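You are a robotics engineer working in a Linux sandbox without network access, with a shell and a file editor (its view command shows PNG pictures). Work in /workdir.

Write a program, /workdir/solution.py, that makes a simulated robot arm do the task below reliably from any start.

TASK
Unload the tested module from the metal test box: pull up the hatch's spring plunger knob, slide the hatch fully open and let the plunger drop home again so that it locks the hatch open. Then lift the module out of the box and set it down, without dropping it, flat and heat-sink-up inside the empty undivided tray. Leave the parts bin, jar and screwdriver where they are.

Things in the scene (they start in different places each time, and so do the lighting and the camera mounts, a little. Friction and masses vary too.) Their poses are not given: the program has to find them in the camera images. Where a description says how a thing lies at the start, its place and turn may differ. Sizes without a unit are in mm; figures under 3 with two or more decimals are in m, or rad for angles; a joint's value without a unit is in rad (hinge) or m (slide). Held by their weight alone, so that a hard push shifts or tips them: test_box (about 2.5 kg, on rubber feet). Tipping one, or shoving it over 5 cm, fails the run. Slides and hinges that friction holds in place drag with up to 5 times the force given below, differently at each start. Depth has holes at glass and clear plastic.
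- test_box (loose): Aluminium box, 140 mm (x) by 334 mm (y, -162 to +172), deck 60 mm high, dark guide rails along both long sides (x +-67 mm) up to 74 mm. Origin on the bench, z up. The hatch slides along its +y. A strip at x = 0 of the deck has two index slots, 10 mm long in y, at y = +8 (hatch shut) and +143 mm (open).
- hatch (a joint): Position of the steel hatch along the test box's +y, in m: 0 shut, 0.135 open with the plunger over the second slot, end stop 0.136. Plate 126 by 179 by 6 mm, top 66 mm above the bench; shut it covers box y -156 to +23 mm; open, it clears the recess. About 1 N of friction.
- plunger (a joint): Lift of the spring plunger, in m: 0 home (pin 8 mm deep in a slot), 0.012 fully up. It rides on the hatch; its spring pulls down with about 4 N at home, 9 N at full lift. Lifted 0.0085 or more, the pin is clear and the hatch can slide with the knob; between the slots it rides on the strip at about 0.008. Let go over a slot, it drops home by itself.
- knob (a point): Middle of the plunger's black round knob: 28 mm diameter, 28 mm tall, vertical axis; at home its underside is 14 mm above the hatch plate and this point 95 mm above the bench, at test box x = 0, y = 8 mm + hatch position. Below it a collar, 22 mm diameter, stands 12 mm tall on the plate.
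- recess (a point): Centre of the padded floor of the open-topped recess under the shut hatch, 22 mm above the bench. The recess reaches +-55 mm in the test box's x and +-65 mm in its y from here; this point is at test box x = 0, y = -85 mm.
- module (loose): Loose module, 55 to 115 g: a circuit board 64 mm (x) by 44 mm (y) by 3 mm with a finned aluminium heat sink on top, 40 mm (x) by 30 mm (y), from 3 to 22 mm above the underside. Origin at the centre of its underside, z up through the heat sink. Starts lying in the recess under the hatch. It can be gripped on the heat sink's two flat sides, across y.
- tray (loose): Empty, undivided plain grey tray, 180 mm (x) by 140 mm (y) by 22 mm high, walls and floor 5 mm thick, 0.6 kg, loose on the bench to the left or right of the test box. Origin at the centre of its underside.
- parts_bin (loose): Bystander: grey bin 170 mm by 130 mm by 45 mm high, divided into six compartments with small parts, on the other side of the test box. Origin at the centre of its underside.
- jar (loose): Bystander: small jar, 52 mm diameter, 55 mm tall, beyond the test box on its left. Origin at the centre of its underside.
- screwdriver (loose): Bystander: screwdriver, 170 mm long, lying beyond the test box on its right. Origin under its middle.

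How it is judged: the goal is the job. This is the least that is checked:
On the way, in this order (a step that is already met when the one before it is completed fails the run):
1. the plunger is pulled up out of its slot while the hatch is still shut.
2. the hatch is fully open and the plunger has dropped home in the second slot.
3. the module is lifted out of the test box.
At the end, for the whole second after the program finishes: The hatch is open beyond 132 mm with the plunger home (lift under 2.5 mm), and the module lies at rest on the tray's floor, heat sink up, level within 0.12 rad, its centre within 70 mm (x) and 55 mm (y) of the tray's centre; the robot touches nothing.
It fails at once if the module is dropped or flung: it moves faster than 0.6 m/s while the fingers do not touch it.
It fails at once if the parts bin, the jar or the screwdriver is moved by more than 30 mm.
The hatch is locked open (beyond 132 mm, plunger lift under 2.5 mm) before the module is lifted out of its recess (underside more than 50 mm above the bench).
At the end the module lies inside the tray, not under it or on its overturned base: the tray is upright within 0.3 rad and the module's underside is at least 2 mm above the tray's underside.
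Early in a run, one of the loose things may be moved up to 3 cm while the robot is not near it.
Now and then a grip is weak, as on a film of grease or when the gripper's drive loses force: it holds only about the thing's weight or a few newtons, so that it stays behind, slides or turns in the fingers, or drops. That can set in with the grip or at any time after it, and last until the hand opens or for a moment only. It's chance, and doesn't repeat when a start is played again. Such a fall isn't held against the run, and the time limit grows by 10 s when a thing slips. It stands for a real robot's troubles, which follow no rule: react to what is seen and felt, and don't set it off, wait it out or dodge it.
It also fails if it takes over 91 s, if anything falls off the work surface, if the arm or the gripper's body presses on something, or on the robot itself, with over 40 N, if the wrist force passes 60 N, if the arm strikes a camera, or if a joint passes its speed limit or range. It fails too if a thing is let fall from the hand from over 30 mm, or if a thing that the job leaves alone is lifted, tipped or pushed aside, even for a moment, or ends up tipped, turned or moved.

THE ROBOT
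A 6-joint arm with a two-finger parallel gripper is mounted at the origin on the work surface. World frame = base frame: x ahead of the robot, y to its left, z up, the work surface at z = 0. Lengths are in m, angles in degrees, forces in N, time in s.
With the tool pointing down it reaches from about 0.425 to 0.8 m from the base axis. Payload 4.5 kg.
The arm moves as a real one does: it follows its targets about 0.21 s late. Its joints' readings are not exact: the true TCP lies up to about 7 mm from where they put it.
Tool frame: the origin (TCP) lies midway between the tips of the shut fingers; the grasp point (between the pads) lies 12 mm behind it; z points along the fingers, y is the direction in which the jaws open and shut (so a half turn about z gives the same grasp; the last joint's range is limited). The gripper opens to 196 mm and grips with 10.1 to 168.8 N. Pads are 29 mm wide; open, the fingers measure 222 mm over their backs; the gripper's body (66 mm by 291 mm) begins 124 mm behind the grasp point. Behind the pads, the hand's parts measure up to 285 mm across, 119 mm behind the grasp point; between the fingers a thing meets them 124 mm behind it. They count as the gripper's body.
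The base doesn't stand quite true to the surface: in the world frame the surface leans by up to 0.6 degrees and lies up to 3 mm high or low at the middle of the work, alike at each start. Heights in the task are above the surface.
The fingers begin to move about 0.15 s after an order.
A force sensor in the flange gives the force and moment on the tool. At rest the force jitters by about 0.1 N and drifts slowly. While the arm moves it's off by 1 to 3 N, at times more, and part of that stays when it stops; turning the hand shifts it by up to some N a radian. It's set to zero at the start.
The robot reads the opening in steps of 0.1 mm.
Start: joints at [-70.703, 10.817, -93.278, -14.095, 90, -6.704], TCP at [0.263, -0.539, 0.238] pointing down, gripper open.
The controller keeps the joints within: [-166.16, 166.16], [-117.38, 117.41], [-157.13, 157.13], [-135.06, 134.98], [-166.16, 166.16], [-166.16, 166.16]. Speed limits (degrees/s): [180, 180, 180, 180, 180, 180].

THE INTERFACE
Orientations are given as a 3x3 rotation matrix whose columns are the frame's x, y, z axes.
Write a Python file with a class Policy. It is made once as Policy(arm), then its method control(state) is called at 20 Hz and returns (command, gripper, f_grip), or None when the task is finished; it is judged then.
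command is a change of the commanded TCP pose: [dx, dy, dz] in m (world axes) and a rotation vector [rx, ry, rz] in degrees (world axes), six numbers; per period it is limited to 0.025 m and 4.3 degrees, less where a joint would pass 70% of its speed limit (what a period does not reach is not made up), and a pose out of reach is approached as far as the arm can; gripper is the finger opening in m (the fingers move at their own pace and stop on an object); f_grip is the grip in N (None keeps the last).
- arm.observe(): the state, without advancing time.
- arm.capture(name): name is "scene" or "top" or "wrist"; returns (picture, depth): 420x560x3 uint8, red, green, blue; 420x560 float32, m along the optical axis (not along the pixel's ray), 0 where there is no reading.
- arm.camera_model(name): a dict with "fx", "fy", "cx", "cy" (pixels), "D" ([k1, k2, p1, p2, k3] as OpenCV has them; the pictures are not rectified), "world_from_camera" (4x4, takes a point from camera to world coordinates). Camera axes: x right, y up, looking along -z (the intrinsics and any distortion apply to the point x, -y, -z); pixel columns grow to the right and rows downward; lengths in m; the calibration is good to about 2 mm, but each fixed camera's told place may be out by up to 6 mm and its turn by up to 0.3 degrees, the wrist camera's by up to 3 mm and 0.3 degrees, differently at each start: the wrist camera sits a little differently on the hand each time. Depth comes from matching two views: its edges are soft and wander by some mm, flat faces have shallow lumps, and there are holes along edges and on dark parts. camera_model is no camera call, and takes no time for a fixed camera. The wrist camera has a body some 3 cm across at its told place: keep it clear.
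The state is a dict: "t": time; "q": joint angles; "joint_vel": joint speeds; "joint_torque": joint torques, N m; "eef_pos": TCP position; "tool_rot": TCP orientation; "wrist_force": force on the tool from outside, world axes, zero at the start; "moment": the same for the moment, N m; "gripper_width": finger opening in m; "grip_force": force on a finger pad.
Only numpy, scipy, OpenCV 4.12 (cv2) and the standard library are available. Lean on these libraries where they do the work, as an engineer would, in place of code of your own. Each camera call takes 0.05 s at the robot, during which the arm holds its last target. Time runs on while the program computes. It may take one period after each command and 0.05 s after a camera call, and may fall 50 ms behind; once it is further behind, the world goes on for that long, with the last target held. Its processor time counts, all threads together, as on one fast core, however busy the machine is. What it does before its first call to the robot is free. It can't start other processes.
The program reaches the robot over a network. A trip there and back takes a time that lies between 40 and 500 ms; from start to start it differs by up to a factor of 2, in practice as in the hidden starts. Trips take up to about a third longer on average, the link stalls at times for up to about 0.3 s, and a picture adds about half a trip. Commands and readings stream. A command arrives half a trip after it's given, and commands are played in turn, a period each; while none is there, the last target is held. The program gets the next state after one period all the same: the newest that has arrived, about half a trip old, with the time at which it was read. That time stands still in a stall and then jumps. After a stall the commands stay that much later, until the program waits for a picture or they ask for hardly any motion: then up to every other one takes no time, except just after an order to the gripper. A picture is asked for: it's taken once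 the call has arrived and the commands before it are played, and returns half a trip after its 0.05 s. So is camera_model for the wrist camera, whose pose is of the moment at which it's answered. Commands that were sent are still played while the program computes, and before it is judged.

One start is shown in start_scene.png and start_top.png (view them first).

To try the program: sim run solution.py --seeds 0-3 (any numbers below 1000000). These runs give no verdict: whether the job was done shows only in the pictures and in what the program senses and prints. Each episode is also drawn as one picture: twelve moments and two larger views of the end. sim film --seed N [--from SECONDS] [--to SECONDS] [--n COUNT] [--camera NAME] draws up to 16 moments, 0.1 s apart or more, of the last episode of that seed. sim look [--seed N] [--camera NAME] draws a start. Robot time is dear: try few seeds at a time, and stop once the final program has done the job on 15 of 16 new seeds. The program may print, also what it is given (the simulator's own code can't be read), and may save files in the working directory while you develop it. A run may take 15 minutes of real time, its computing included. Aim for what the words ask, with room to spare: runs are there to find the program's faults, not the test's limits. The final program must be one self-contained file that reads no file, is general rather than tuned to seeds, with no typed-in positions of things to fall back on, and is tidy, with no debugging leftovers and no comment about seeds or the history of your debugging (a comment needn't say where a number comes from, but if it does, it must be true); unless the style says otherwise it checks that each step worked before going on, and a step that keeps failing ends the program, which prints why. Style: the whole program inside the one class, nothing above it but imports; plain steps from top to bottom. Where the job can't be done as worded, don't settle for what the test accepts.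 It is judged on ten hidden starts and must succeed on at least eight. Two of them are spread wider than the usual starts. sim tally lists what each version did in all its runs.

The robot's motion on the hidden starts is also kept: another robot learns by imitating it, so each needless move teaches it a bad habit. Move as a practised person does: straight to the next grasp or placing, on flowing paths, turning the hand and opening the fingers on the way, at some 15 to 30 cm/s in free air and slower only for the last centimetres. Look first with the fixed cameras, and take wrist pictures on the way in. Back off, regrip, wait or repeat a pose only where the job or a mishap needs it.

View /workdir/start_scene.png

View /workdir/start_top.png

```bash
cd /workdir; ls -la; sim --help; sim run --help; sim look --help; sim film --help; nproc; python3 -c "import cv2,scipy,numpy;print(cv2.__version__,scipy.__version__,numpy.__version__)"; python3 -c "import matplotlib"
```

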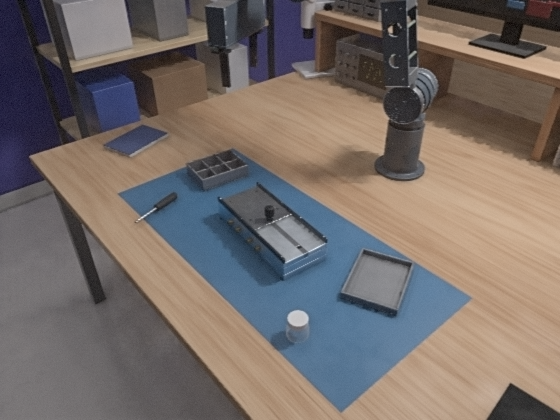

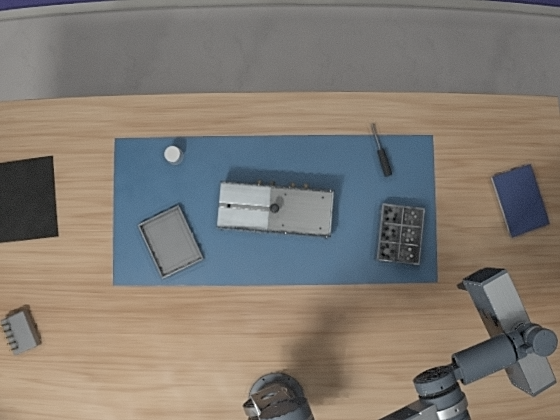

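```text
total 644
drwxr-xr-x  3 agent agent   4096 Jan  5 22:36 .
drwxr-xr-x 23 root  root    4096 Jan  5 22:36 ..
drwxr-xr-x  2 agent agent   4096 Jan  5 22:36 pics
-rw-r--r--  1 agent agent 335445 Jan  1  1970 start_scene.png
-rw-r--r--  1 agent agent 308802 Jan  1  1970 start_top.png
usage: sim [-h] {run,look,film,tally} ...

positional arguments:
  {run,look,film,tally}

options:
  -h, --help            show this help message and exit
usage: sim run [-h] [--seeds SEEDS] [--film] program

positional arguments:
  program

options:
  -h, --help     show this help message and exit
  --seeds SEEDS
  --film
usage: sim look [-h] [--seed SEED] [--camera CAMERA]

options:
  -h, --help       show this help message and exit
  --seed SEED
  --camera CAMERA
usage: sim film [-h] [--seed SEED] [--from START] [--to STOP] [--n N]
                [--camera CAMERA]

options:
  -h, --help       show this help message and exit
  --seed SEED
  --from START
  --to STOP
  --n N
  --camera CAMERA
4
4.12.0 1.16.1 2.3.5
Traceback (most recent call last):
  File "<string>", line 1, in <module>
    import matplotlib
ModuleNotFoundError: No module named 'matplotlib'
```

```bash
cd /workdir; mkdir -p data; cat > probe.py <<'E'
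import numpy as np, pickle, time
class Policy:
    def __init__(s, arm):
        s.arm=arm
    def control(s, st):
        d={'st':st}
        for n in ('top','scene','wrist'):
            t=s.arm.observe()['t']
            d[n]=s.arm.capture(n)+(s.arm.camera_model(n),)
            print(n,t,s.arm.observe()['t'])
        print(st); print(d['top'][2],d['scene'][2],d['wrist'][2])
        pickle.dump(d,open('data/p_%d.pkl'%(time.time()*1000),'wb'))
        return None
E
sim run probe.py --seeds 0-5; ls data pics; sim look --seed 7; sim look --seed 7 --camera wrist
```

```text
seed 0: ran (3.0 s)
  peaks (forces smoothed over 0.04 s; joint_speed as a share of its limit): {'wrist_N': 0.05, 'joint_speed': 0.0}
  printed:
    top 0.0 0.3167
    scene 0.3167 0.825
    wrist 0.825 1.5667
    {'t': 0.0, 'q': array([-70.70382467,  10.8216947 , -93.3201988 , -14.07264355,
            90.00018172,  -6.70602871]), 'joint_vel': array([ 0.01768355, -0.05079785, -0.05579989,  0.02183031, -0.03505778,
            0.0045333 ]), 'joint_torque': array([-1.34046439e-01, -4.23744965e+01,  2.93654444e+01, -8.26541427e+00,
            1.90006564e-03,  5.93186111e-03]), 'eef_pos': array([ 0.2628997 , -0.53886832,  0.23796668]), 'tool_rot': array([[ 4.38405481e-01, -8.98777212e-01, -3.96403113e-04],
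           [-8.98776498e-01, -4.38405637e-01,  1.14178976e-03],
           [-1.19999998e-03, -1.44289088e-04, -9.99999270e-01]]), 'wrist_force': array([0., 0., 0.]), 'moment': array([-3.42851490e-05, -4.82403000e-04,  2.91810592e-04]), 'grip_force': 0.0, 'gripper_width': 0.196528}
    {'fx': 537.9154366948699, 'fy': 537.9154366948699, 'cx': 278.7061851265116, 'cy': 209.0314719049048, 'D': array([-0.19416374,  0.        ,  0.        ,  0.        ,  0.        ]), 'world_from_camera': array([[-0.00735033,  0.99630087, -0.0856186 ,  0.44847267],
           [-0.9999498 , -0.00790617, -0.00615482, -0.02965117],
           [-0.00680897,  0.08556906,  0.99630898,  1.60150337],
           [ 0.        ,  0.        ,  0.        ,  1.        ]])} {'fx': 474.1646196420207, 'fy': 474.1646196420207, 'cx': 278.81228587624787, 'cy': 209.53806637421712, 'D': array([0.00258202, 0.        , 0.        , 0.        , 0.        ]), 'world_from_camera': array([[-0.79349898, -0.37114171,  0.4822999 ,  1.19830761],
           [ 0.6084244 , -0.50123255,  0.61529316,  0.80705637],
           [ 0.01338345,  0.78167753,  0.62353919,  0.8987443 ],
           [ 0.        ,  0.        ,  0.        ,  1.        ]])} {'fx': 327.3216088663829, 'fy': 327.3216088663829, 'cx': 278.4830702130141, 'cy': 207.39877220193102, 'D': array([-0.04644838,  0.        ,  0.        ,  0.        ,  0.        ]), 'world_from_camera': array([[-8.98686665e-01,  4.29233048e-01,  9.01180778e-02,
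             2.82527875e-01],
           [-4.38591235e-01, -8.79549538e-01, -1.84473141e-01,
            -6.11774096e-01],
           [ 8.13451403e-05, -2.05308551e-01,  9.78697294e-01,
             4.82894530e-01],
           [ 0.00000000e+00,  0.00000000e+00,  0.00000000e+00,
             1.00000000e+00]])}
seed 1: ran (2.95 s)
  peaks (forces smoothed over 0.04 s; joint_speed as a share of its limit): {'wrist_N': 0.05, 'joint_speed': 0.0}
  printed:
    top 0.0 0.3167
    scene 0.3167 0.7667
    wrist 0.7667 1.5083
    {'t': 0.0, 'q': array([-70.70270336,  10.82272233, -93.32176257, -14.07375969,
            90.00049848,  -6.70306277]), 'joint_vel': array([-0.01923387, -0.02477364, -0.04792604,  0.04182707,  0.06767189,
            0.05111461]), 'joint_torque': array([-1.30831428e-01, -4.23939377e+01,  2.93727822e+01, -8.26321254e+00,
            1.82830512e-02,  1.38077612e-02]), 'eef_pos': array([ 0.26291025, -0.53885784,  0.23794602]), 'tool_rot': array([[ 4.38376535e-01, -8.98791329e-01, -3.99716564e-04],
           [-8.98790583e-01, -4.38376691e-01,  1.16791043e-03],
           [-1.22493420e-03, -1.52723046e-04, -9.99999238e-01]]), 'wrist_force': array([0., 0., 0.]), 'moment': array([0.00559133, 0.00372734, 0.00210687]), 'grip_force': 0.0, 'gripper_width': 0.196528}
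    {'fx': 537.9154366948699, 'fy': 537.9154366948699, 'cx': 278.7061851265116, 'cy': 209.0314719049048, 'D': array([-0.19416374,  0.        ,  0.        ,  0.        ,  0.        ]), 'world_from_camera': array([[-0.02045948,  0.99558038, -0.09165765,  0.43008392],
           [-0.99973591, -0.02133178, -0.00854739, -0.0195696 ],
           [-0.01046484,  0.09145857,  0.99575389,  1.62330084],
           [ 0.        ,  0.        ,  0.        ,  1.        ]])} {'fx': 474.1646196420207, 'fy': 474.1646196420207, 'cx': 278.81228587624787, 'cy': 209.53806637421712, 'D': array([0.00258202, 0.        , 0.        , 0.        , 0.        ]), 'world_from_camera': array([[-0.78205085, -0.3771789 ,  0.49611747,  1.20149908],
           [ 0.62311908, -0.48717503,  0.61186853,  0.78367848],
           [ 0.01091214,  0.78765257,  0.61602301,  0.86174106],
           [ 0.        ,  0.        ,  0.        ,  1.        ]])} {'fx': 327.3216088663829, 'fy': 327.3216088663829, 'cx': 278.4830702130141, 'cy': 207.39877220193102, 'D': array([-0.04644838,  0.        ,  0.        ,  0.        ,  0.        ]), 'world_from_camera': array([[-8.98686632e-01,  4.29233103e-01,  9.01181446e-02,
             2.82528807e-01],
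           [-4.38591302e-01, -8.79549486e-01, -1.84473224e-01,
            -6.11773648e-01],
           [ 8.13533593e-05, -2.05308655e-01,  9.78697272e-01,
             4.82896828e-01],
           [ 0.00000000e+00,  0.00000000e+00,  0.00000000e+00,
             1.00000000e+00]])}
seed 2: ran (2.78 s)
  peaks (forces smoothed over 0.04 s; joint_speed as a share of its limit): {'wrist_N': 0.05, 'joint_speed': 0.0}
  printed:
    top 0.0 0.2833
    scene 0.2833 0.6667
    wrist 0.6667 1.3167
    {'t': 0.0, 'q': array([-70.70119407,  10.82276071, -93.32104138, -14.07274811,
            89.99927852,  -6.70216318]), 'joint_vel': array([-0.02589125, -0.05810494,  0.03161061,  0.06331059,  0.0418041 ,
           -0.03472143]), 'joint_torque': array([-1.33993179e-01, -4.24070063e+01,  2.93648650e+01, -8.26570982e+00,
            3.24532853e-03, -1.06779113e-02]), 'eef_pos': array([ 0.26291784, -0.53885252,  0.23794828]), 'tool_rot': array([[ 4.38386096e-01, -8.98786656e-01, -4.21739686e-04],
           [-8.98785909e-01, -4.38386279e-01,  1.16627869e-03],
           [-1.23312061e-03, -1.32226673e-04, -9.99999231e-01]]), 'wrist_force': array([0., 0., 0.]), 'moment': array([-8.58331837e-05,  8.12297377e-04,  6.12548133e-04]), 'grip_force': 0.0, 'gripper_width': 0.196528}
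    {'fx': 537.9154366948699, 'fy': 537.9154366948699, 'cx': 278.7061851265116, 'cy': 209.0314719049048, 'D': array([-0.19416374,  0.        ,  0.        ,  0.        ,  0.        ]), 'world_from_camera': array([[ 0.01216595,  0.99590588, -0.08957382,  0.44135265],
           [-0.99985477,  0.01318531,  0.01079717, -0.00315008],
           [ 0.01193402,  0.08942945,  0.99592166,  1.630307  ],
           [ 0.        ,  0.        ,  0.        ,  1.        ]])} {'fx': 474.1646196420207, 'fy': 474.1646196420207, 'cx': 278.81228587624787, 'cy': 209.53806637421712, 'D': array([0.00258202, 0.        , 0.        , 0.        , 0.        ]), 'world_from_camera': array([[-0.78612068, -0.38799699,  0.48111601,  1.21701303],
           [ 0.61789199, -0.47450543,  0.62694026,  0.81472011],
           [-0.01495877,  0.79012843,  0.61275876,  0.88364734],
           [ 0.        ,  0.        ,  0.        ,  1.        ]])} {'fx': 327.3216088663829, 'fy': 327.3216088663829, 'cx': 278.4830702130141, 'cy': 207.39877220193102, 'D': array([-0.04644838,  0.        ,  0.        ,  0.        ,  0.        ]), 'world_from_camera': array([[-8.98686680e-01,  4.29233024e-01,  9.01180477e-02,
             2.82529126e-01],
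           [-4.38591204e-01, -8.79549471e-01, -1.84473529e-01,
            -6.11769814e-01],
           [ 8.11505811e-05, -2.05308886e-01,  9.78697223e-01,
             4.82898834e-01],
           [ 0.00000000e+00,  0.00000000e+00,  0.00000000e+00,
             1.00000000e+00]])}
seed 3: ran (2.97 s)
  peaks (forces smoothed over 0.04 s; joint_speed as a share of its limit): {'wrist_N': 0.05, 'joint_speed': 0.0}
  printed:
    top 0.0 0.3333
    scene 0.3333 0.7917
    wrist 0.7917 1.5333
    {'t': 0.0, 'q': array([-70.70228161,  10.82255896, -93.32216135, -14.07287554,
            90.00200765,  -6.7036536 ]), 'joint_vel': array([-0.03468305, -0.00751082,  0.00350424,  0.07393755, -0.00109023,
           -0.02218461]), 'joint_torque': array([-1.46401817e-01, -4.24289627e+01,  2.93615250e+01, -8.24907682e+00,
            1.02414291e-02, -2.12453324e-03]), 'eef_pos': array([ 0.26291961, -0.538846  ,  0.23794061]), 'tool_rot': array([[ 4.38392413e-01, -8.98783593e-01, -3.81322575e-04],
           [-8.98782817e-01, -4.38392541e-01,  1.19505419e-03],
           [-1.24126407e-03, -1.81176514e-04, -9.99999213e-01]]), 'wrist_force': array([0., 0., 0.]), 'moment': array([-0.00440174,  0.00068943,  0.00335556]), 'grip_force': 0.0, 'gripper_width': 0.196528}
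    {'fx': 537.9154366948699, 'fy': 537.9154366948699, 'cx': 278.7061851265116, 'cy': 209.0314719049048, 'D': array([-0.19416374,  0.        ,  0.        ,  0.        ,  0.        ]), 'world_from_camera': array([[ 0.02338465,  0.99749747, -0.066723  ,  0.45543347],
           [-0.99963981,  0.02245136, -0.01470343, -0.01913795],
           [-0.01316861,  0.0670428 ,  0.99766319,  1.62886467],
           [ 0.        ,  0.        ,  0.        ,  1.        ]])} {'fx': 474.1646196420207, 'fy': 474.1646196420207, 'cx': 278.81228587624787, 'cy': 209.53806637421712, 'D': array([0.00258202, 0.        , 0.        , 0.        , 0.        ]), 'world_from_camera': array([[-0.78776998, -0.38174603,  0.48341331,  1.2168361 ],
           [ 0.615967  , -0.48596706,  0.62001668,  0.79787549],
           [-0.00176596,  0.78619717,  0.61797322,  0.88571008],
           [ 0.        ,  0.        ,  0.        ,  1.        ]])} {'fx': 327.3216088663829, 'fy': 327.3216088663829, 'cx': 278.4830702130141, 'cy': 207.39877220193102, 'D': array([-0.04644838,  0.        ,  0.        ,  0.        ,  0.        ]), 'world_from_camera': array([[-8.98686662e-01,  4.29233078e-01,  9.01179709e-02,
             2.82528380e-01],
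           [-4.38591241e-01, -8.79549521e-01, -1.84473206e-01,
            -6.11772864e-01],
           [ 8.12163784e-05, -2.05308562e-01,  9.78697291e-01,
             4.82895949e-01],
           [ 0.00000000e+00,  0.00000000e+00,  0.00000000e+00,
             1.00000000e+00]])}
seed 4: ran (2.89 s)
  peaks (forces smoothed over 0.04 s; joint_speed as a share of its limit): {'wrist_N': 0.05, 'joint_speed': 0.0}
  printed:
    top 0.0 0.3167
    scene 0.3167 0.8
    wrist 0.8 1.4667
    {'t': 0.0, 'q': array([-70.7024391 ,  10.82276954, -93.32135802, -14.07197643,
            90.00073238,  -6.70373004]), 'joint_vel': array([-0.01484705, -0.02154278, -0.01752295,  0.02021928, -0.01518399,
            0.01723227]), 'joint_torque': array([-1.36578732e-01, -4.24185094e+01,  2.93614586e+01, -8.25983050e+00,
           -1.00135030e-02, -8.11140907e-03]), 'eef_pos': array([ 0.2629116 , -0.53884947,  0.23794227]), 'tool_rot': array([[ 4.38391138e-01, -8.98784205e-01, -4.04093442e-04],
           [-8.98783428e-01, -4.38391295e-01,  1.19274654e-03],
           [-1.24917280e-03, -1.59697024e-04, -9.99999207e-01]]), 'wrist_force': array([0., 0., 0.]), 'moment': array([ 0.00078083, -0.00146042,  0.00683405]), 'grip_force': 0.0, 'gripper_width': 0.196528}
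    {'fx': 537.9154366948699, 'fy': 537.9154366948699, 'cx': 278.7061851265116, 'cy': 209.0314719049048, 'D': array([-0.19416374,  0.        ,  0.        ,  0.        ,  0.        ]), 'world_from_camera': array([[ 0.01329841,  0.99526404, -0.0962946 ,  0.43263233],
           [-0.99969333,  0.01122175, -0.02207526, -0.03190502],
           [-0.02089012,  0.09655863,  0.99510805,  1.62427257],
           [ 0.        ,  0.        ,  0.        ,  1.        ]])} {'fx': 474.1646196420207, 'fy': 474.1646196420207, 'cx': 278.81228587624787, 'cy': 209.53806637421712, 'D': array([0.00258202, 0.        , 0.        , 0.        , 0.        ]), 'world_from_camera': array([[-7.76374556e-01, -3.81819048e-01,  5.01454648e-01,
             1.21350495e+00],
           [ 6.30271278e-01, -4.69298292e-01,  6.18479773e-01,
             8.22865229e-01],
           [-8.15548313e-04,  7.96224421e-01,  6.05000832e-01,
             8.85986731e-01],
           [ 0.00000000e+00,  0.00000000e+00,  0.00000000e+00,
             1.00000000e+00]])} {'fx': 327.3216088663829, 'fy': 327.3216088663829, 'cx': 278.4830702130141, 'cy': 207.39877220193102, 'D': array([-0.04644838,  0.        ,  0.        ,  0.        ,  0.        ]), 'world_from_camera': array([[-8.98686586e-01,  4.29233179e-01,  9.01182494e-02,
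             2.82529075e-01],
           [-4.38591398e-01, -8.79549521e-01, -1.84472835e-01,
            -6.11774751e-01],
           [ 8.16017020e-05, -2.05308351e-01,  9.78697335e-01,
             4.82897191e-01],
           [ 0.00000000e+00,  0.00000000e+00,  0.00000000e+00,
             1.00000000e+00]])}
seed 5: ran (2.73 s)
  peaks (forces smoothed over 0.04 s; joint_speed as a share of its limit): {'wrist_N': 0.05, 'joint_speed': 0.0}
  printed:
    top 0.0 0.4083
    scene 0.4083 0.7833
    wrist 0.7833 1.325
    {'t': 0.0, 'q': array([-70.70219714,  10.82158057, -93.32164959, -14.07458553,
            90.0009454 ,  -6.70513899]), 'joint_vel': array([ 0.00549406,  0.02215753, -0.02836508, -0.00359958,  0.02590959,
            0.00369392]), 'joint_torque': array([-1.35112254e-01, -4.24456819e+01,  2.93466089e+01, -8.25299720e+00,
           -1.39926514e-02,  6.90385983e-03]), 'eef_pos': array([ 0.26291929, -0.53886026,  0.23796216]), 'tool_rot': array([[ 4.38417060e-01, -8.98771571e-01, -3.80364332e-04],
           [-8.98770866e-01, -4.38417197e-01,  1.13621203e-03],
           [-1.18795333e-03, -1.56274355e-04, -9.99999282e-01]]), 'wrist_force': array([0., 0., 0.]), 'moment': array([-0.00657703, -0.00231321, -0.00056111]), 'grip_force': 0.0, 'gripper_width': 0.196528}
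    {'fx': 537.9154366948699, 'fy': 537.9154366948699, 'cx': 278.7061851265116, 'cy': 209.0314719049048, 'D': array([-0.19416374,  0.        ,  0.        ,  0.        ,  0.        ]), 'world_from_camera': array([[-0.01612738,  0.99656125, -0.08127474,  0.44185064],
           [-0.9998597 , -0.01570584,  0.00582329, -0.00824437],
           [ 0.00452678,  0.08135725,  0.99667472,  1.61314385],
           [ 0.        ,  0.        ,  0.        ,  1.        ]])} {'fx': 474.1646196420207, 'fy': 474.1646196420207, 'cx': 278.81228587624787, 'cy': 209.53806637421712, 'D': array([0.00258202, 0.        , 0.        , 0.        , 0.        ]), 'world_from_camera': array([[-0.80749524, -0.34644582,  0.47741672,  1.20474394],
           [ 0.5893999 , -0.5063239 ,  0.62947904,  0.79423354],
           [ 0.02364711,  0.7896907 ,  0.61304927,  0.88602252],
           [ 0.        ,  0.        ,  0.        ,  1.        ]])} {'fx': 327.3216088663829, 'fy': 327.3216088663829, 'cx': 278.4830702130141, 'cy': 207.39877220193102, 'D': array([-0.04644838,  0.        ,  0.        ,  0.        ,  0.        ]), 'world_from_camera': array([[-8.98686682e-01,  4.29233012e-01,  9.01180903e-02,
             2.82528535e-01],
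           [-4.38591201e-01, -8.79549604e-01, -1.84472904e-01,
            -6.11770099e-01],
           [ 8.14703919e-05, -2.05308344e-01,  9.78697337e-01,
             4.82897675e-01],
           [ 0.00000000e+00,  0.00000000e+00,  0.00000000e+00,
             1.00000000e+00]])}
6 run
data:
p_1799188610072.pkl
p_1799188611013.pkl
p_1799188611016.pkl
p_1799188611199.pkl
p_1799188616364.pkl
p_1799188616414.pkl

pics:
picture: /workdir/pics/look_1.png
picture: /workdir/pics/look_2.png
```

```bash
cd /workdir; cat > viz.py <<'E'
import numpy as np, cv2, pickle, glob
def cloud(depth,m):
    K=np.array([[m['fx'],0,m['cx']],[0,m['fy'],m['cy']],[0,0,1]])
    u,v=np.meshgrid(np.arange(560.),np.arange(420.))
    n=cv2.undistortPoints(np.stack([u,v],-1).reshape(-1,1,2),K,np.array(m['D'])).reshape(420,560,2)
    p=np.dstack([n[...,0]*depth,-n[...,1]*depth,-depth])
    T=m['world_from_camera']
    return p@T[:3,:3].T+T[:3,3]
def hcol(z,valid,lo=-0.01,hi=0.12):
    c=cv2.applyColorMap(np.clip((z-lo)/(hi-lo)*255,0,255).astype(np.uint8),cv2.COLORMAP_TURBO); c[~valid]=0; return c
if __name__=='__main__':
  for cam,sl in (('top',np.s_[100:310,90:470]),('scene',np.s_[130:380,90:470])):
    rows=[]
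    for f in sorted(glob.glob('data/p_*')):
        d=pickle.load(open(f,'rb')); rgb,dep,m=d[cam]
        P=cloud(dep,m)
        rows.append(np.hstack([rgb[...,::-1][sl],hcol(P[...,2],dep>0)[sl]]))
    im=np.hstack([np.vstack(rows[:3]),np.vstack(rows[3:])])
    cv2.imwrite(f'pics/{cam}.png',cv2.resize(im,None,fx=1.3,fy=1.3))
  st=d['st'];T=np.eye(4);T[:3,:3]=st['tool_rot'];T[:3,3]=st['eef_pos']
  print(np.linalg.inv(T)@d['wrist'][2]['world_from_camera'])
E
python3 viz.py
```

View /workdir/pics/top.png

View /workdir/pics/scene.png

View /workdir/pics/look_2.png

```text
[[ 2.22342952e-04  9.78953020e-01  2.04085607e-01  7.38381728e-02]
 [ 9.99999946e-01 -1.68360983e-04 -2.81869202e-04  1.42988109e-02]
 [-2.41576654e-04  2.04085658e-01 -9.78953005e-01 -2.45049637e-01]
 [ 0.00000000e+00  0.00000000e+00  0.00000000e+00  1.00000000e+00]]
```

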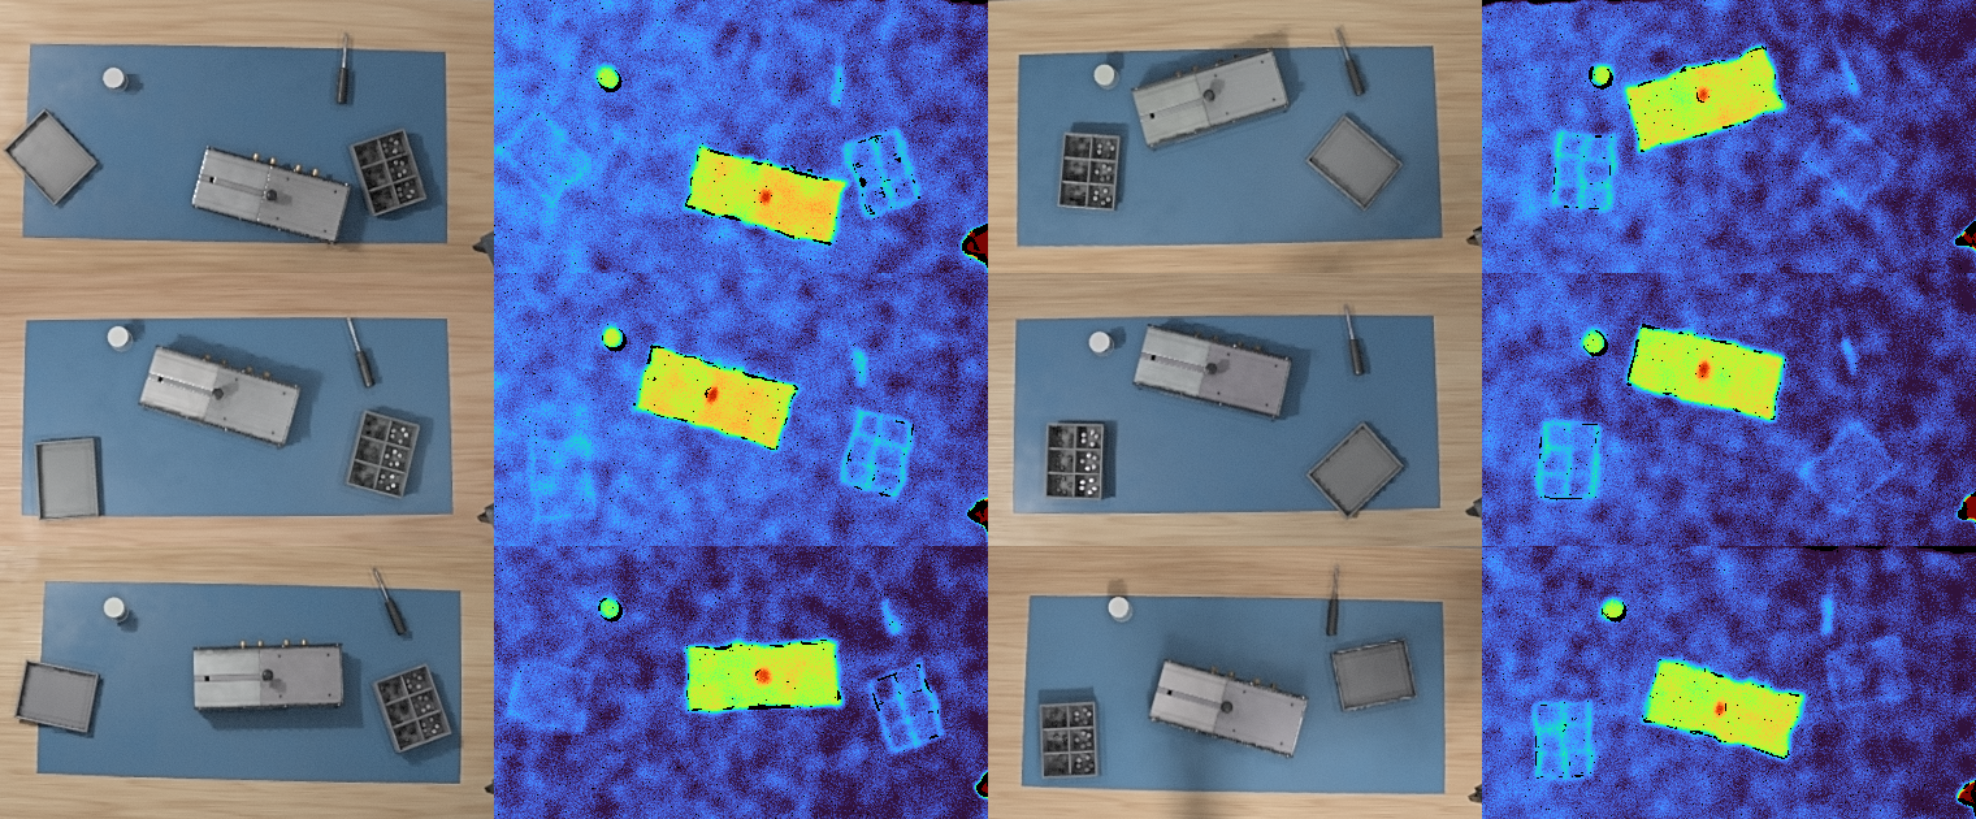

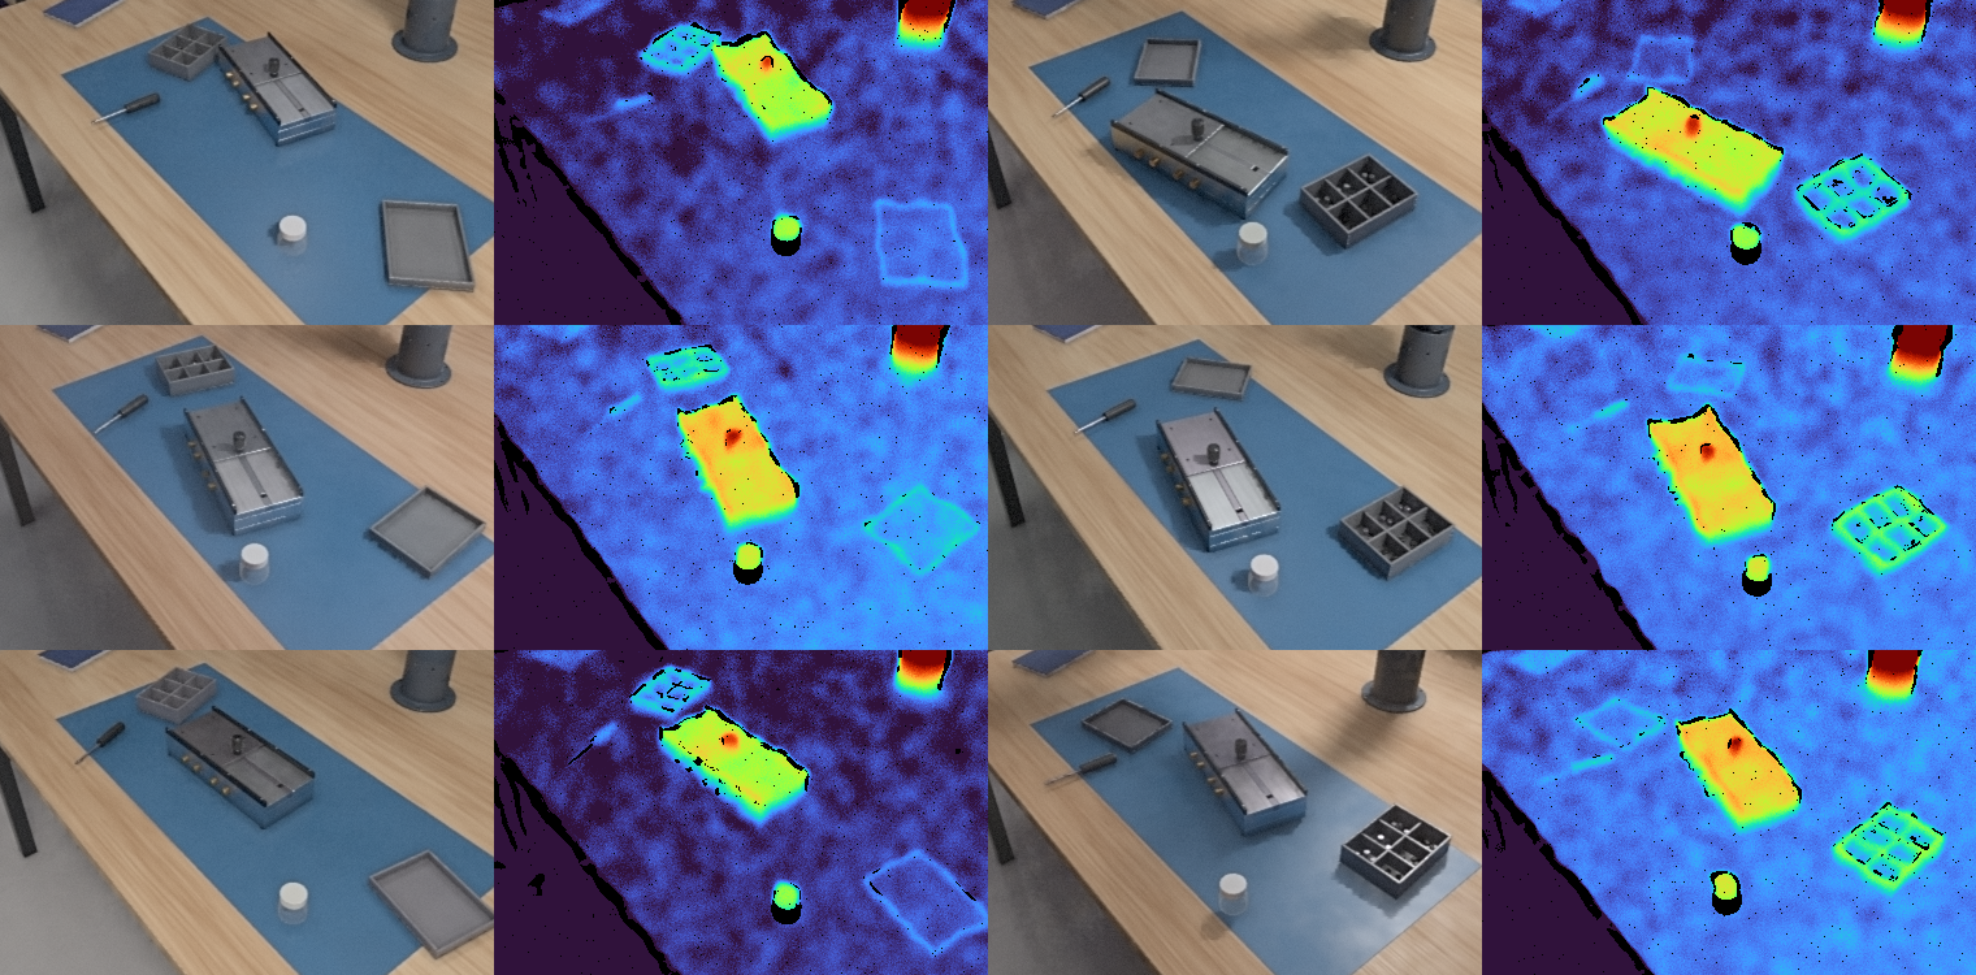

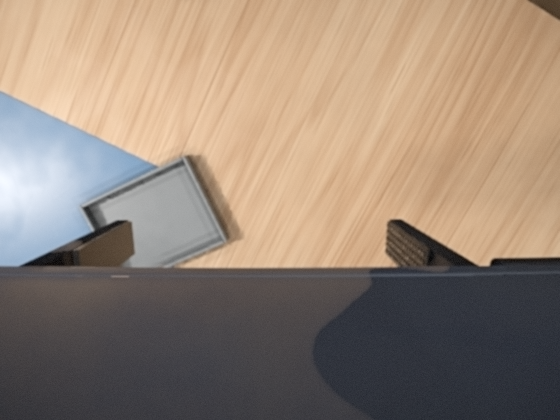

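```bash
cd /workdir; cat > probe2.py <<'E'
import numpy as np, pickle, time, cv2
from scipy.spatial.transform import Rotation as Rot
def cloud(depth,m):
    K=np.array([[m['fx'],0,m['cx']],[0,m['fy'],m['cy']],[0,0,1]])
    u,v=np.meshgrid(np.arange(560.),np.arange(420.))
    n=cv2.undistortPoints(np.stack([u,v],-1).reshape(-1,1,2),K,np.array(m['D'])).reshape(420,560,2)
    p=np.dstack([n[...,0]*depth,-n[...,1]*depth,-depth])
    T=m['world_from_camera']
    return p@T[:3,:3].T+T[:3,3]
class Policy:
    def __init__(s, arm):
        s.arm=arm; s.g=s.run(); s.log=[]; s.pics=[]; s.w=0.196
    def control(s, st):
        s.st=st
        c=next(s.g,None)
        s.log.append((st,s.p.copy(),s.w))
        if c is None:
            pickle.dump((s.log,s.pics),open('data/q_%d.pkl'%(time.time()*1000),'wb')); return None
        return c,s.w,20
    def cap(s,n):
        t=s.st; r=s.arm.capture(n); o=s.arm.observe(); m=s.arm.camera_model(n)
        s.pics.append((n,r[0],r[1],m,o)); print(n,t['t'],o['t'],o['eef_pos'],o['q']); return r[0],r[1],m
    def move(s,p,yaw,T):
        R1=Rot.from_euler('z',yaw)*Rot.from_euler('x',np.pi); rv=(R1*s.R.inv()).as_rotvec(degrees=True); d=p-s.p
        u=np.linspace(0,1,int(T*20)+1); u=u**3*(10-15*u+6*u*u); s.R=R1
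        for k in np.diff(u):
            s.p=s.p+d*k; yield np.r_[d*k,rv*k]
    def run(s):
        s.p=s.st['eef_pos'].copy(); s.R=Rot.from_matrix(s.st['tool_rot'])
        rgb,dep,m=s.cap('top'); s.cap('scene'); P=cloud(dep,m)
        mask=((P[...,2]>.04)&(P[...,2]<.12)&(dep>0)&(P[...,0]>.3)&(abs(P[...,1])<.4)).astype(np.uint8)
        mask=cv2.morphologyEx(mask,cv2.MORPH_OPEN,np.ones((5,5)))
        n,l,stt,_=cv2.connectedComponentsWithStats(mask); k=1+np.argmax(stt[1:,4])
        c,sz,a=cv2.minAreaRect(P[l==k][:,:2].astype(np.float32))
        if sz[0]>sz[1]: a+=90
        a=np.radians((a+90)%180-90); print(c,sz,a)
        ex=np.array([np.cos(a),np.sin(a),0]); s.w=0.06
        yield from s.move(np.r_[c,0.17]-0.025*ex,a,3)
        s.cap('wrist')
        for i in range(4): yield np.zeros(6)
        s.cap('wrist')
        yield from s.move(np.r_[c,0.135],a,.8)
        for i in range(10): yield np.zeros(6)
        s.cap('wrist')
E
sim run probe2.py --seeds 6-8
cat > v2.py <<'E'
from viz import *
rows=[]
for f in sorted(glob.glob('data/q_*')):
    log,pics=pickle.load(open(f,'rb'))
    r=[]
    for n,rgb,dep,m,o in pics[3:]:
        P=cloud(dep,m); r+= [rgb[:290,:,::-1],hcol(P[...,2],dep>0,0,.2)[:290]]
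    rows.append(np.hstack(r[:3]))
cv2.imwrite('pics/w.png',np.vstack(rows))
np.set_printoptions(precision=4,suppress=True,linewidth=200)
for st,p,w in log[::2]: print(round(st['t'],3),p,st['eef_pos'],st['wrist_force'].round(1),st['gripper_width'])
E
python3 v2.py
```

View /workdir/pics/w.png

```text
seed 6: ran (8.9 s)
  peaks (forces smoothed over 0.04 s; joint_speed as a share of its limit): {'wrist_N': 0.95, 'joint_speed': 0.25}
  printed:
    top 0.0 0.2667 [ 0.26290179 -0.53884679  0.23796996] [-70.70232984  10.81909054 -93.32260001 -14.07219188  89.99901676
      -6.70448936]
    scene 0.0 0.725 [ 0.26290691 -0.53885945  0.2379988 ] [-70.70293452  10.81749771 -93.32174313 -14.07332435  90.00026896
      -6.70344304]
    (0.55987149477005, 0.013490915298461914) (0.3321242928504944, 0.14405810832977295) -0.06148772903802197
    wrist 3.725 4.3083 [0.5346601  0.0138397  0.17064614] [  -6.04483586    5.03679068 -113.62301465  -28.73038342   90.00108674
       -2.44275841]
    wrist 4.775 5.1833 [0.5350682  0.01465795 0.1705245 ] [  -5.95245856    5.11106374 -113.563732    -28.74347131   90.00130079
       -2.43022791]
    wrist 6.7583 7.1833 [0.56005408 0.01307925 0.135609  ] [  -5.84335932   11.74780659 -113.137334    -34.96235772   89.99457347
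       -2.32096799]
seed 7: ran (8.67 s)
  peaks (forces smoothed over 0.04 s; joint_speed as a share of its limit): {'wrist_N': 1.29, 'joint_speed': 0.26}
  printed:
    top 0.0 0.325 [ 0.2628955  -0.53884115  0.23796512] [-70.70282169  10.81873778 -93.32323728 -14.0715097   89.99920411
      -6.70435385]
    scene 0.0 0.675 [ 0.26289182 -0.53886566  0.23800747] [-70.70362658  10.8172012  -93.32043132 -14.07167981  89.99862529
      -6.70552128]
    (0.5862374901771545, 0.028142467141151428) (0.3391798436641693, 0.14464814960956573) -0.14931638494385419
    wrist 3.675 4.1917 [0.56119915 0.03071095 0.17066818] [  -4.02816105    9.00658738 -108.98436422  -28.06079977   89.99955101
        4.60050716]
    wrist 4.6417 5.05 [0.56164469 0.03145671 0.17054143] [  -3.94014703    9.08921759 -108.90810635  -28.06425389   89.98473894
        4.61605015]
    wrist 6.6 7.0 [0.58640344 0.027753   0.1356139 ] [  -4.13561263   15.41192985 -108.21734928  -33.70456892   89.98387589
        4.41875107]
seed 8: ran (8.95 s)
  peaks (forces smoothed over 0.04 s; joint_speed as a share of its limit): {'wrist_N': 3.71, 'joint_speed': 0.27}
  printed:
    top 0.0 0.3333 [ 0.26290655 -0.53886158  0.23800313] [-70.70261602  10.81734987 -93.32145775 -14.07336922  89.999483
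      -6.7054472 ]
    scene 0.0 0.7917 [ 0.26291652 -0.53885118  0.23800996] [-70.70246017  10.81593996 -93.32212954 -14.07294377  90.00150799
      -6.70514363]
    (0.5439742803573608, 0.055031754076480865) (0.14830920100212097, 0.3362334668636322) 0.15606223856405213
    wrist 3.7917 4.4167 [0.51902597 0.04997992 0.1706573 ] [  -2.23236576    3.03172419 -115.82126189  -28.92574804   90.01790255
      -11.0745083 ]
    wrist 4.9167 5.325 [0.51941298 0.05071967 0.17056215] [  -2.14057269    3.10958809 -115.75790528  -28.94050042   90.0045203
      -11.08334536]
    wrist 6.8083 7.275 [0.54413789 0.05460894 0.13564179] [  -1.63188534    9.8932265  -115.5015875   -35.47708026   90.00409614
      -10.57695237]
seed 6 drawn, picture: /workdir/pics/film_9_6.png
seed 7 drawn, picture: /workdir/pics/film_9_7.png
seed 8 drawn, picture: /workdir/pics/film_9_8.png
3 run
0.0 [ 0.2629 -0.5388  0.2379] [ 0.2629 -0.5388  0.2379] [0. 0. 0.] 0.196528
0.925 [ 0.2632 -0.5382  0.2379] [ 0.2629 -0.5389  0.238 ] [ 0.2 -0.  -0.1] 0.196528
1.025 [ 0.2642 -0.5358  0.2376] [ 0.2629 -0.5389  0.238 ] [ 0.3 -0.1 -0.1] 0.196528
1.092 [ 0.2663 -0.531   0.237 ] [ 0.2629 -0.5389  0.238 ] [ 0.2 -0.  -0. ] 0.196528
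1.2 [ 0.2697 -0.5231  0.2361] [ 0.2629 -0.5389  0.238 ] [ 0.3 -0.1 -0. ] 0.196528
1.317 [ 0.2747 -0.5117  0.2348] [ 0.2629 -0.5388  0.2381] [ 0.7 -0.3 -0.2] 0.189002
1.408 [ 0.2812 -0.4966  0.2331] [ 0.263  -0.5383  0.2382] [-0.1 -0.2 -0.1] 0.170684
1.492 [ 0.2894 -0.4778  0.2309] [ 0.2638 -0.5367  0.2381] [ 0.1 -0.9 -0.5] 0.152508
1.625 [ 0.2992 -0.4552  0.2283] [ 0.2664 -0.531   0.2375] [ 0.2  0.6 -0.4] 0.12283000000000001
1.725 [ 0.3105 -0.4292  0.2253] [ 0.2698 -0.5235  0.2366] [-0.3 -1.1  0.6] 0.100678
1.825 [ 0.3232 -0.4001  0.222 ] [ 0.2747 -0.5126  0.2355] [-1.  -0.4  0.2] 0.078526
1.917 [ 0.337  -0.3683  0.2183] [ 0.2805 -0.4997  0.234 ] [ 2.4  0.2 -0.6] 0.06319000000000001
2.017 [ 0.3518 -0.3343  0.2144] [ 0.2876 -0.4836  0.2323] [ 0.7 -1.  -0.9] 0.06035
2.092 [ 0.3672 -0.2988  0.2103] [ 0.294  -0.4691  0.2307] [ 0.8 -1.1 -0.9] 0.060066
2.2 [ 0.3831 -0.2623  0.2061] [ 0.3051 -0.4442  0.2278] [ 2.1 -1.7  0.5] 0.060066
2.2 [ 0.3991 -0.2254  0.2018] [ 0.3051 -0.4442  0.2278] [ 2.1 -1.7  0.5] 0.060066
2.2 [ 0.415  -0.1889  0.1976] [ 0.3051 -0.4442  0.2278] [ 2.1 -1.7  0.5] 0.060066
2.483 [ 0.4304 -0.1534  0.1935] [ 0.342  -0.3614  0.2184] [5.  0.4 0.1] 0.060066
2.617 [ 0.4452 -0.1194  0.1896] [ 0.3543 -0.3313  0.2148] [ 3.9 -1.5 -1.2] 0.060066
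2.717 [ 0.459  -0.0876  0.186 ] [ 0.3622 -0.3132  0.2128] [ 1.9 -1.9 -0.1] 0.060066
2.8 [ 0.4716 -0.0585  0.1826] [ 0.3721 -0.2913  0.2102] [ 4.9 -4.   0.2] 0.060066
2.883 [ 0.4829 -0.0325  0.1796] [ 0.3839 -0.265   0.2071] [ 4.5 -2.3 -0.1] 0.060066
3.008 [ 0.4927 -0.0099  0.177 ] [ 0.4031 -0.2219  0.2021] [ 4.8 -2.2 -0.1] 0.060066
3.125 [0.5009 0.0089 0.1749] [ 0.4211 -0.1808  0.1977] [ 5.2 -2.1  0.1] 0.060066
3.208 [0.5075 0.0241 0.1731] [ 0.4337 -0.1521  0.1949] [8.4 0.5 0.8] 0.060066
3.308 [0.5125 0.0354 0.1718] [ 0.4478 -0.1188  0.1909] [ 7.6 -0.4 -0.4] 0.060066
3.4 [0.5159 0.0433 0.1709] [ 0.4595 -0.09    0.1871] [ 7.9 -0.3  0. ] 0.060066
3.483 [0.518  0.0481 0.1703] [ 0.4697 -0.0658  0.1843] [ 8.1  0.5 -0. ] 0.060066
3.608 [0.519  0.0505 0.1701] [ 0.4834 -0.0334  0.1807] [8.4 1.1 0.4] 0.060066
3.708 [0.5193 0.0511 0.17  ] [ 0.4926 -0.0113  0.1781] [11.  -0.5  0.3] 0.060066
3.792 [0.5193 0.0511 0.17  ] [0.4992 0.0045 0.1763] [11.1  1.1  0.4] 0.060066
4.8 [0.5193 0.0511 0.17  ] [0.5194 0.0507 0.1706] [10.3  0.7  0.1] 0.060066
4.917 [0.5193 0.0512 0.1699] [0.5194 0.0507 0.1705] [10.2  0.8  0.1] 0.060066
5.608 [0.5205 0.0513 0.1683] [0.5194 0.0507 0.1706] [10.4  0.8  0.3] 0.060066
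5.758 [0.5237 0.0518 0.1637] [0.5194 0.0507 0.1706] [10.3  0.7  0.4] 0.060066
5.85 [0.5288 0.0526 0.1566] [0.5194 0.0507 0.1706] [10.2  0.6  0.3] 0.060066
5.95 [0.5345 0.0535 0.1484] [0.5195 0.0507 0.1705] [10.4  0.7  0.8] 0.060066
6.042 [0.5395 0.0543 0.1413] [0.5201 0.0508 0.1698] [ 9.6 -0.2  0.3] 0.060066
6.15 [0.5428 0.0548 0.1367] [0.5215 0.051  0.168 ] [10.3 -0.3  0.3] 0.060066
6.25 [0.5439 0.055  0.1351] [0.5243 0.0514 0.1643] [9.9 0.6 1.2] 0.060066
6.35 [0.544 0.055 0.135] [0.5284 0.0521 0.1583] [10.8  1.9  0.4] 0.060066
6.433 [0.544 0.055 0.135] [0.5323 0.0527 0.1522] [10.1  0.6  0.2] 0.060066
6.525 [0.544 0.055 0.135] [0.5365 0.0534 0.1459] [10.1  0.4 -0.8] 0.060066
6.65 [0.544 0.055 0.135] [0.5409 0.0541 0.1396] [10.2  0.8 -0.4] 0.060066
6.75 [0.544 0.055 0.135] [0.5427 0.0544 0.1372] [10.9  1.  -0.2] 0.060066
6.808 [0.544 0.055 0.135] [0.5433 0.0545 0.1366] [10.4  0.4 -0.5] 0.060066
```

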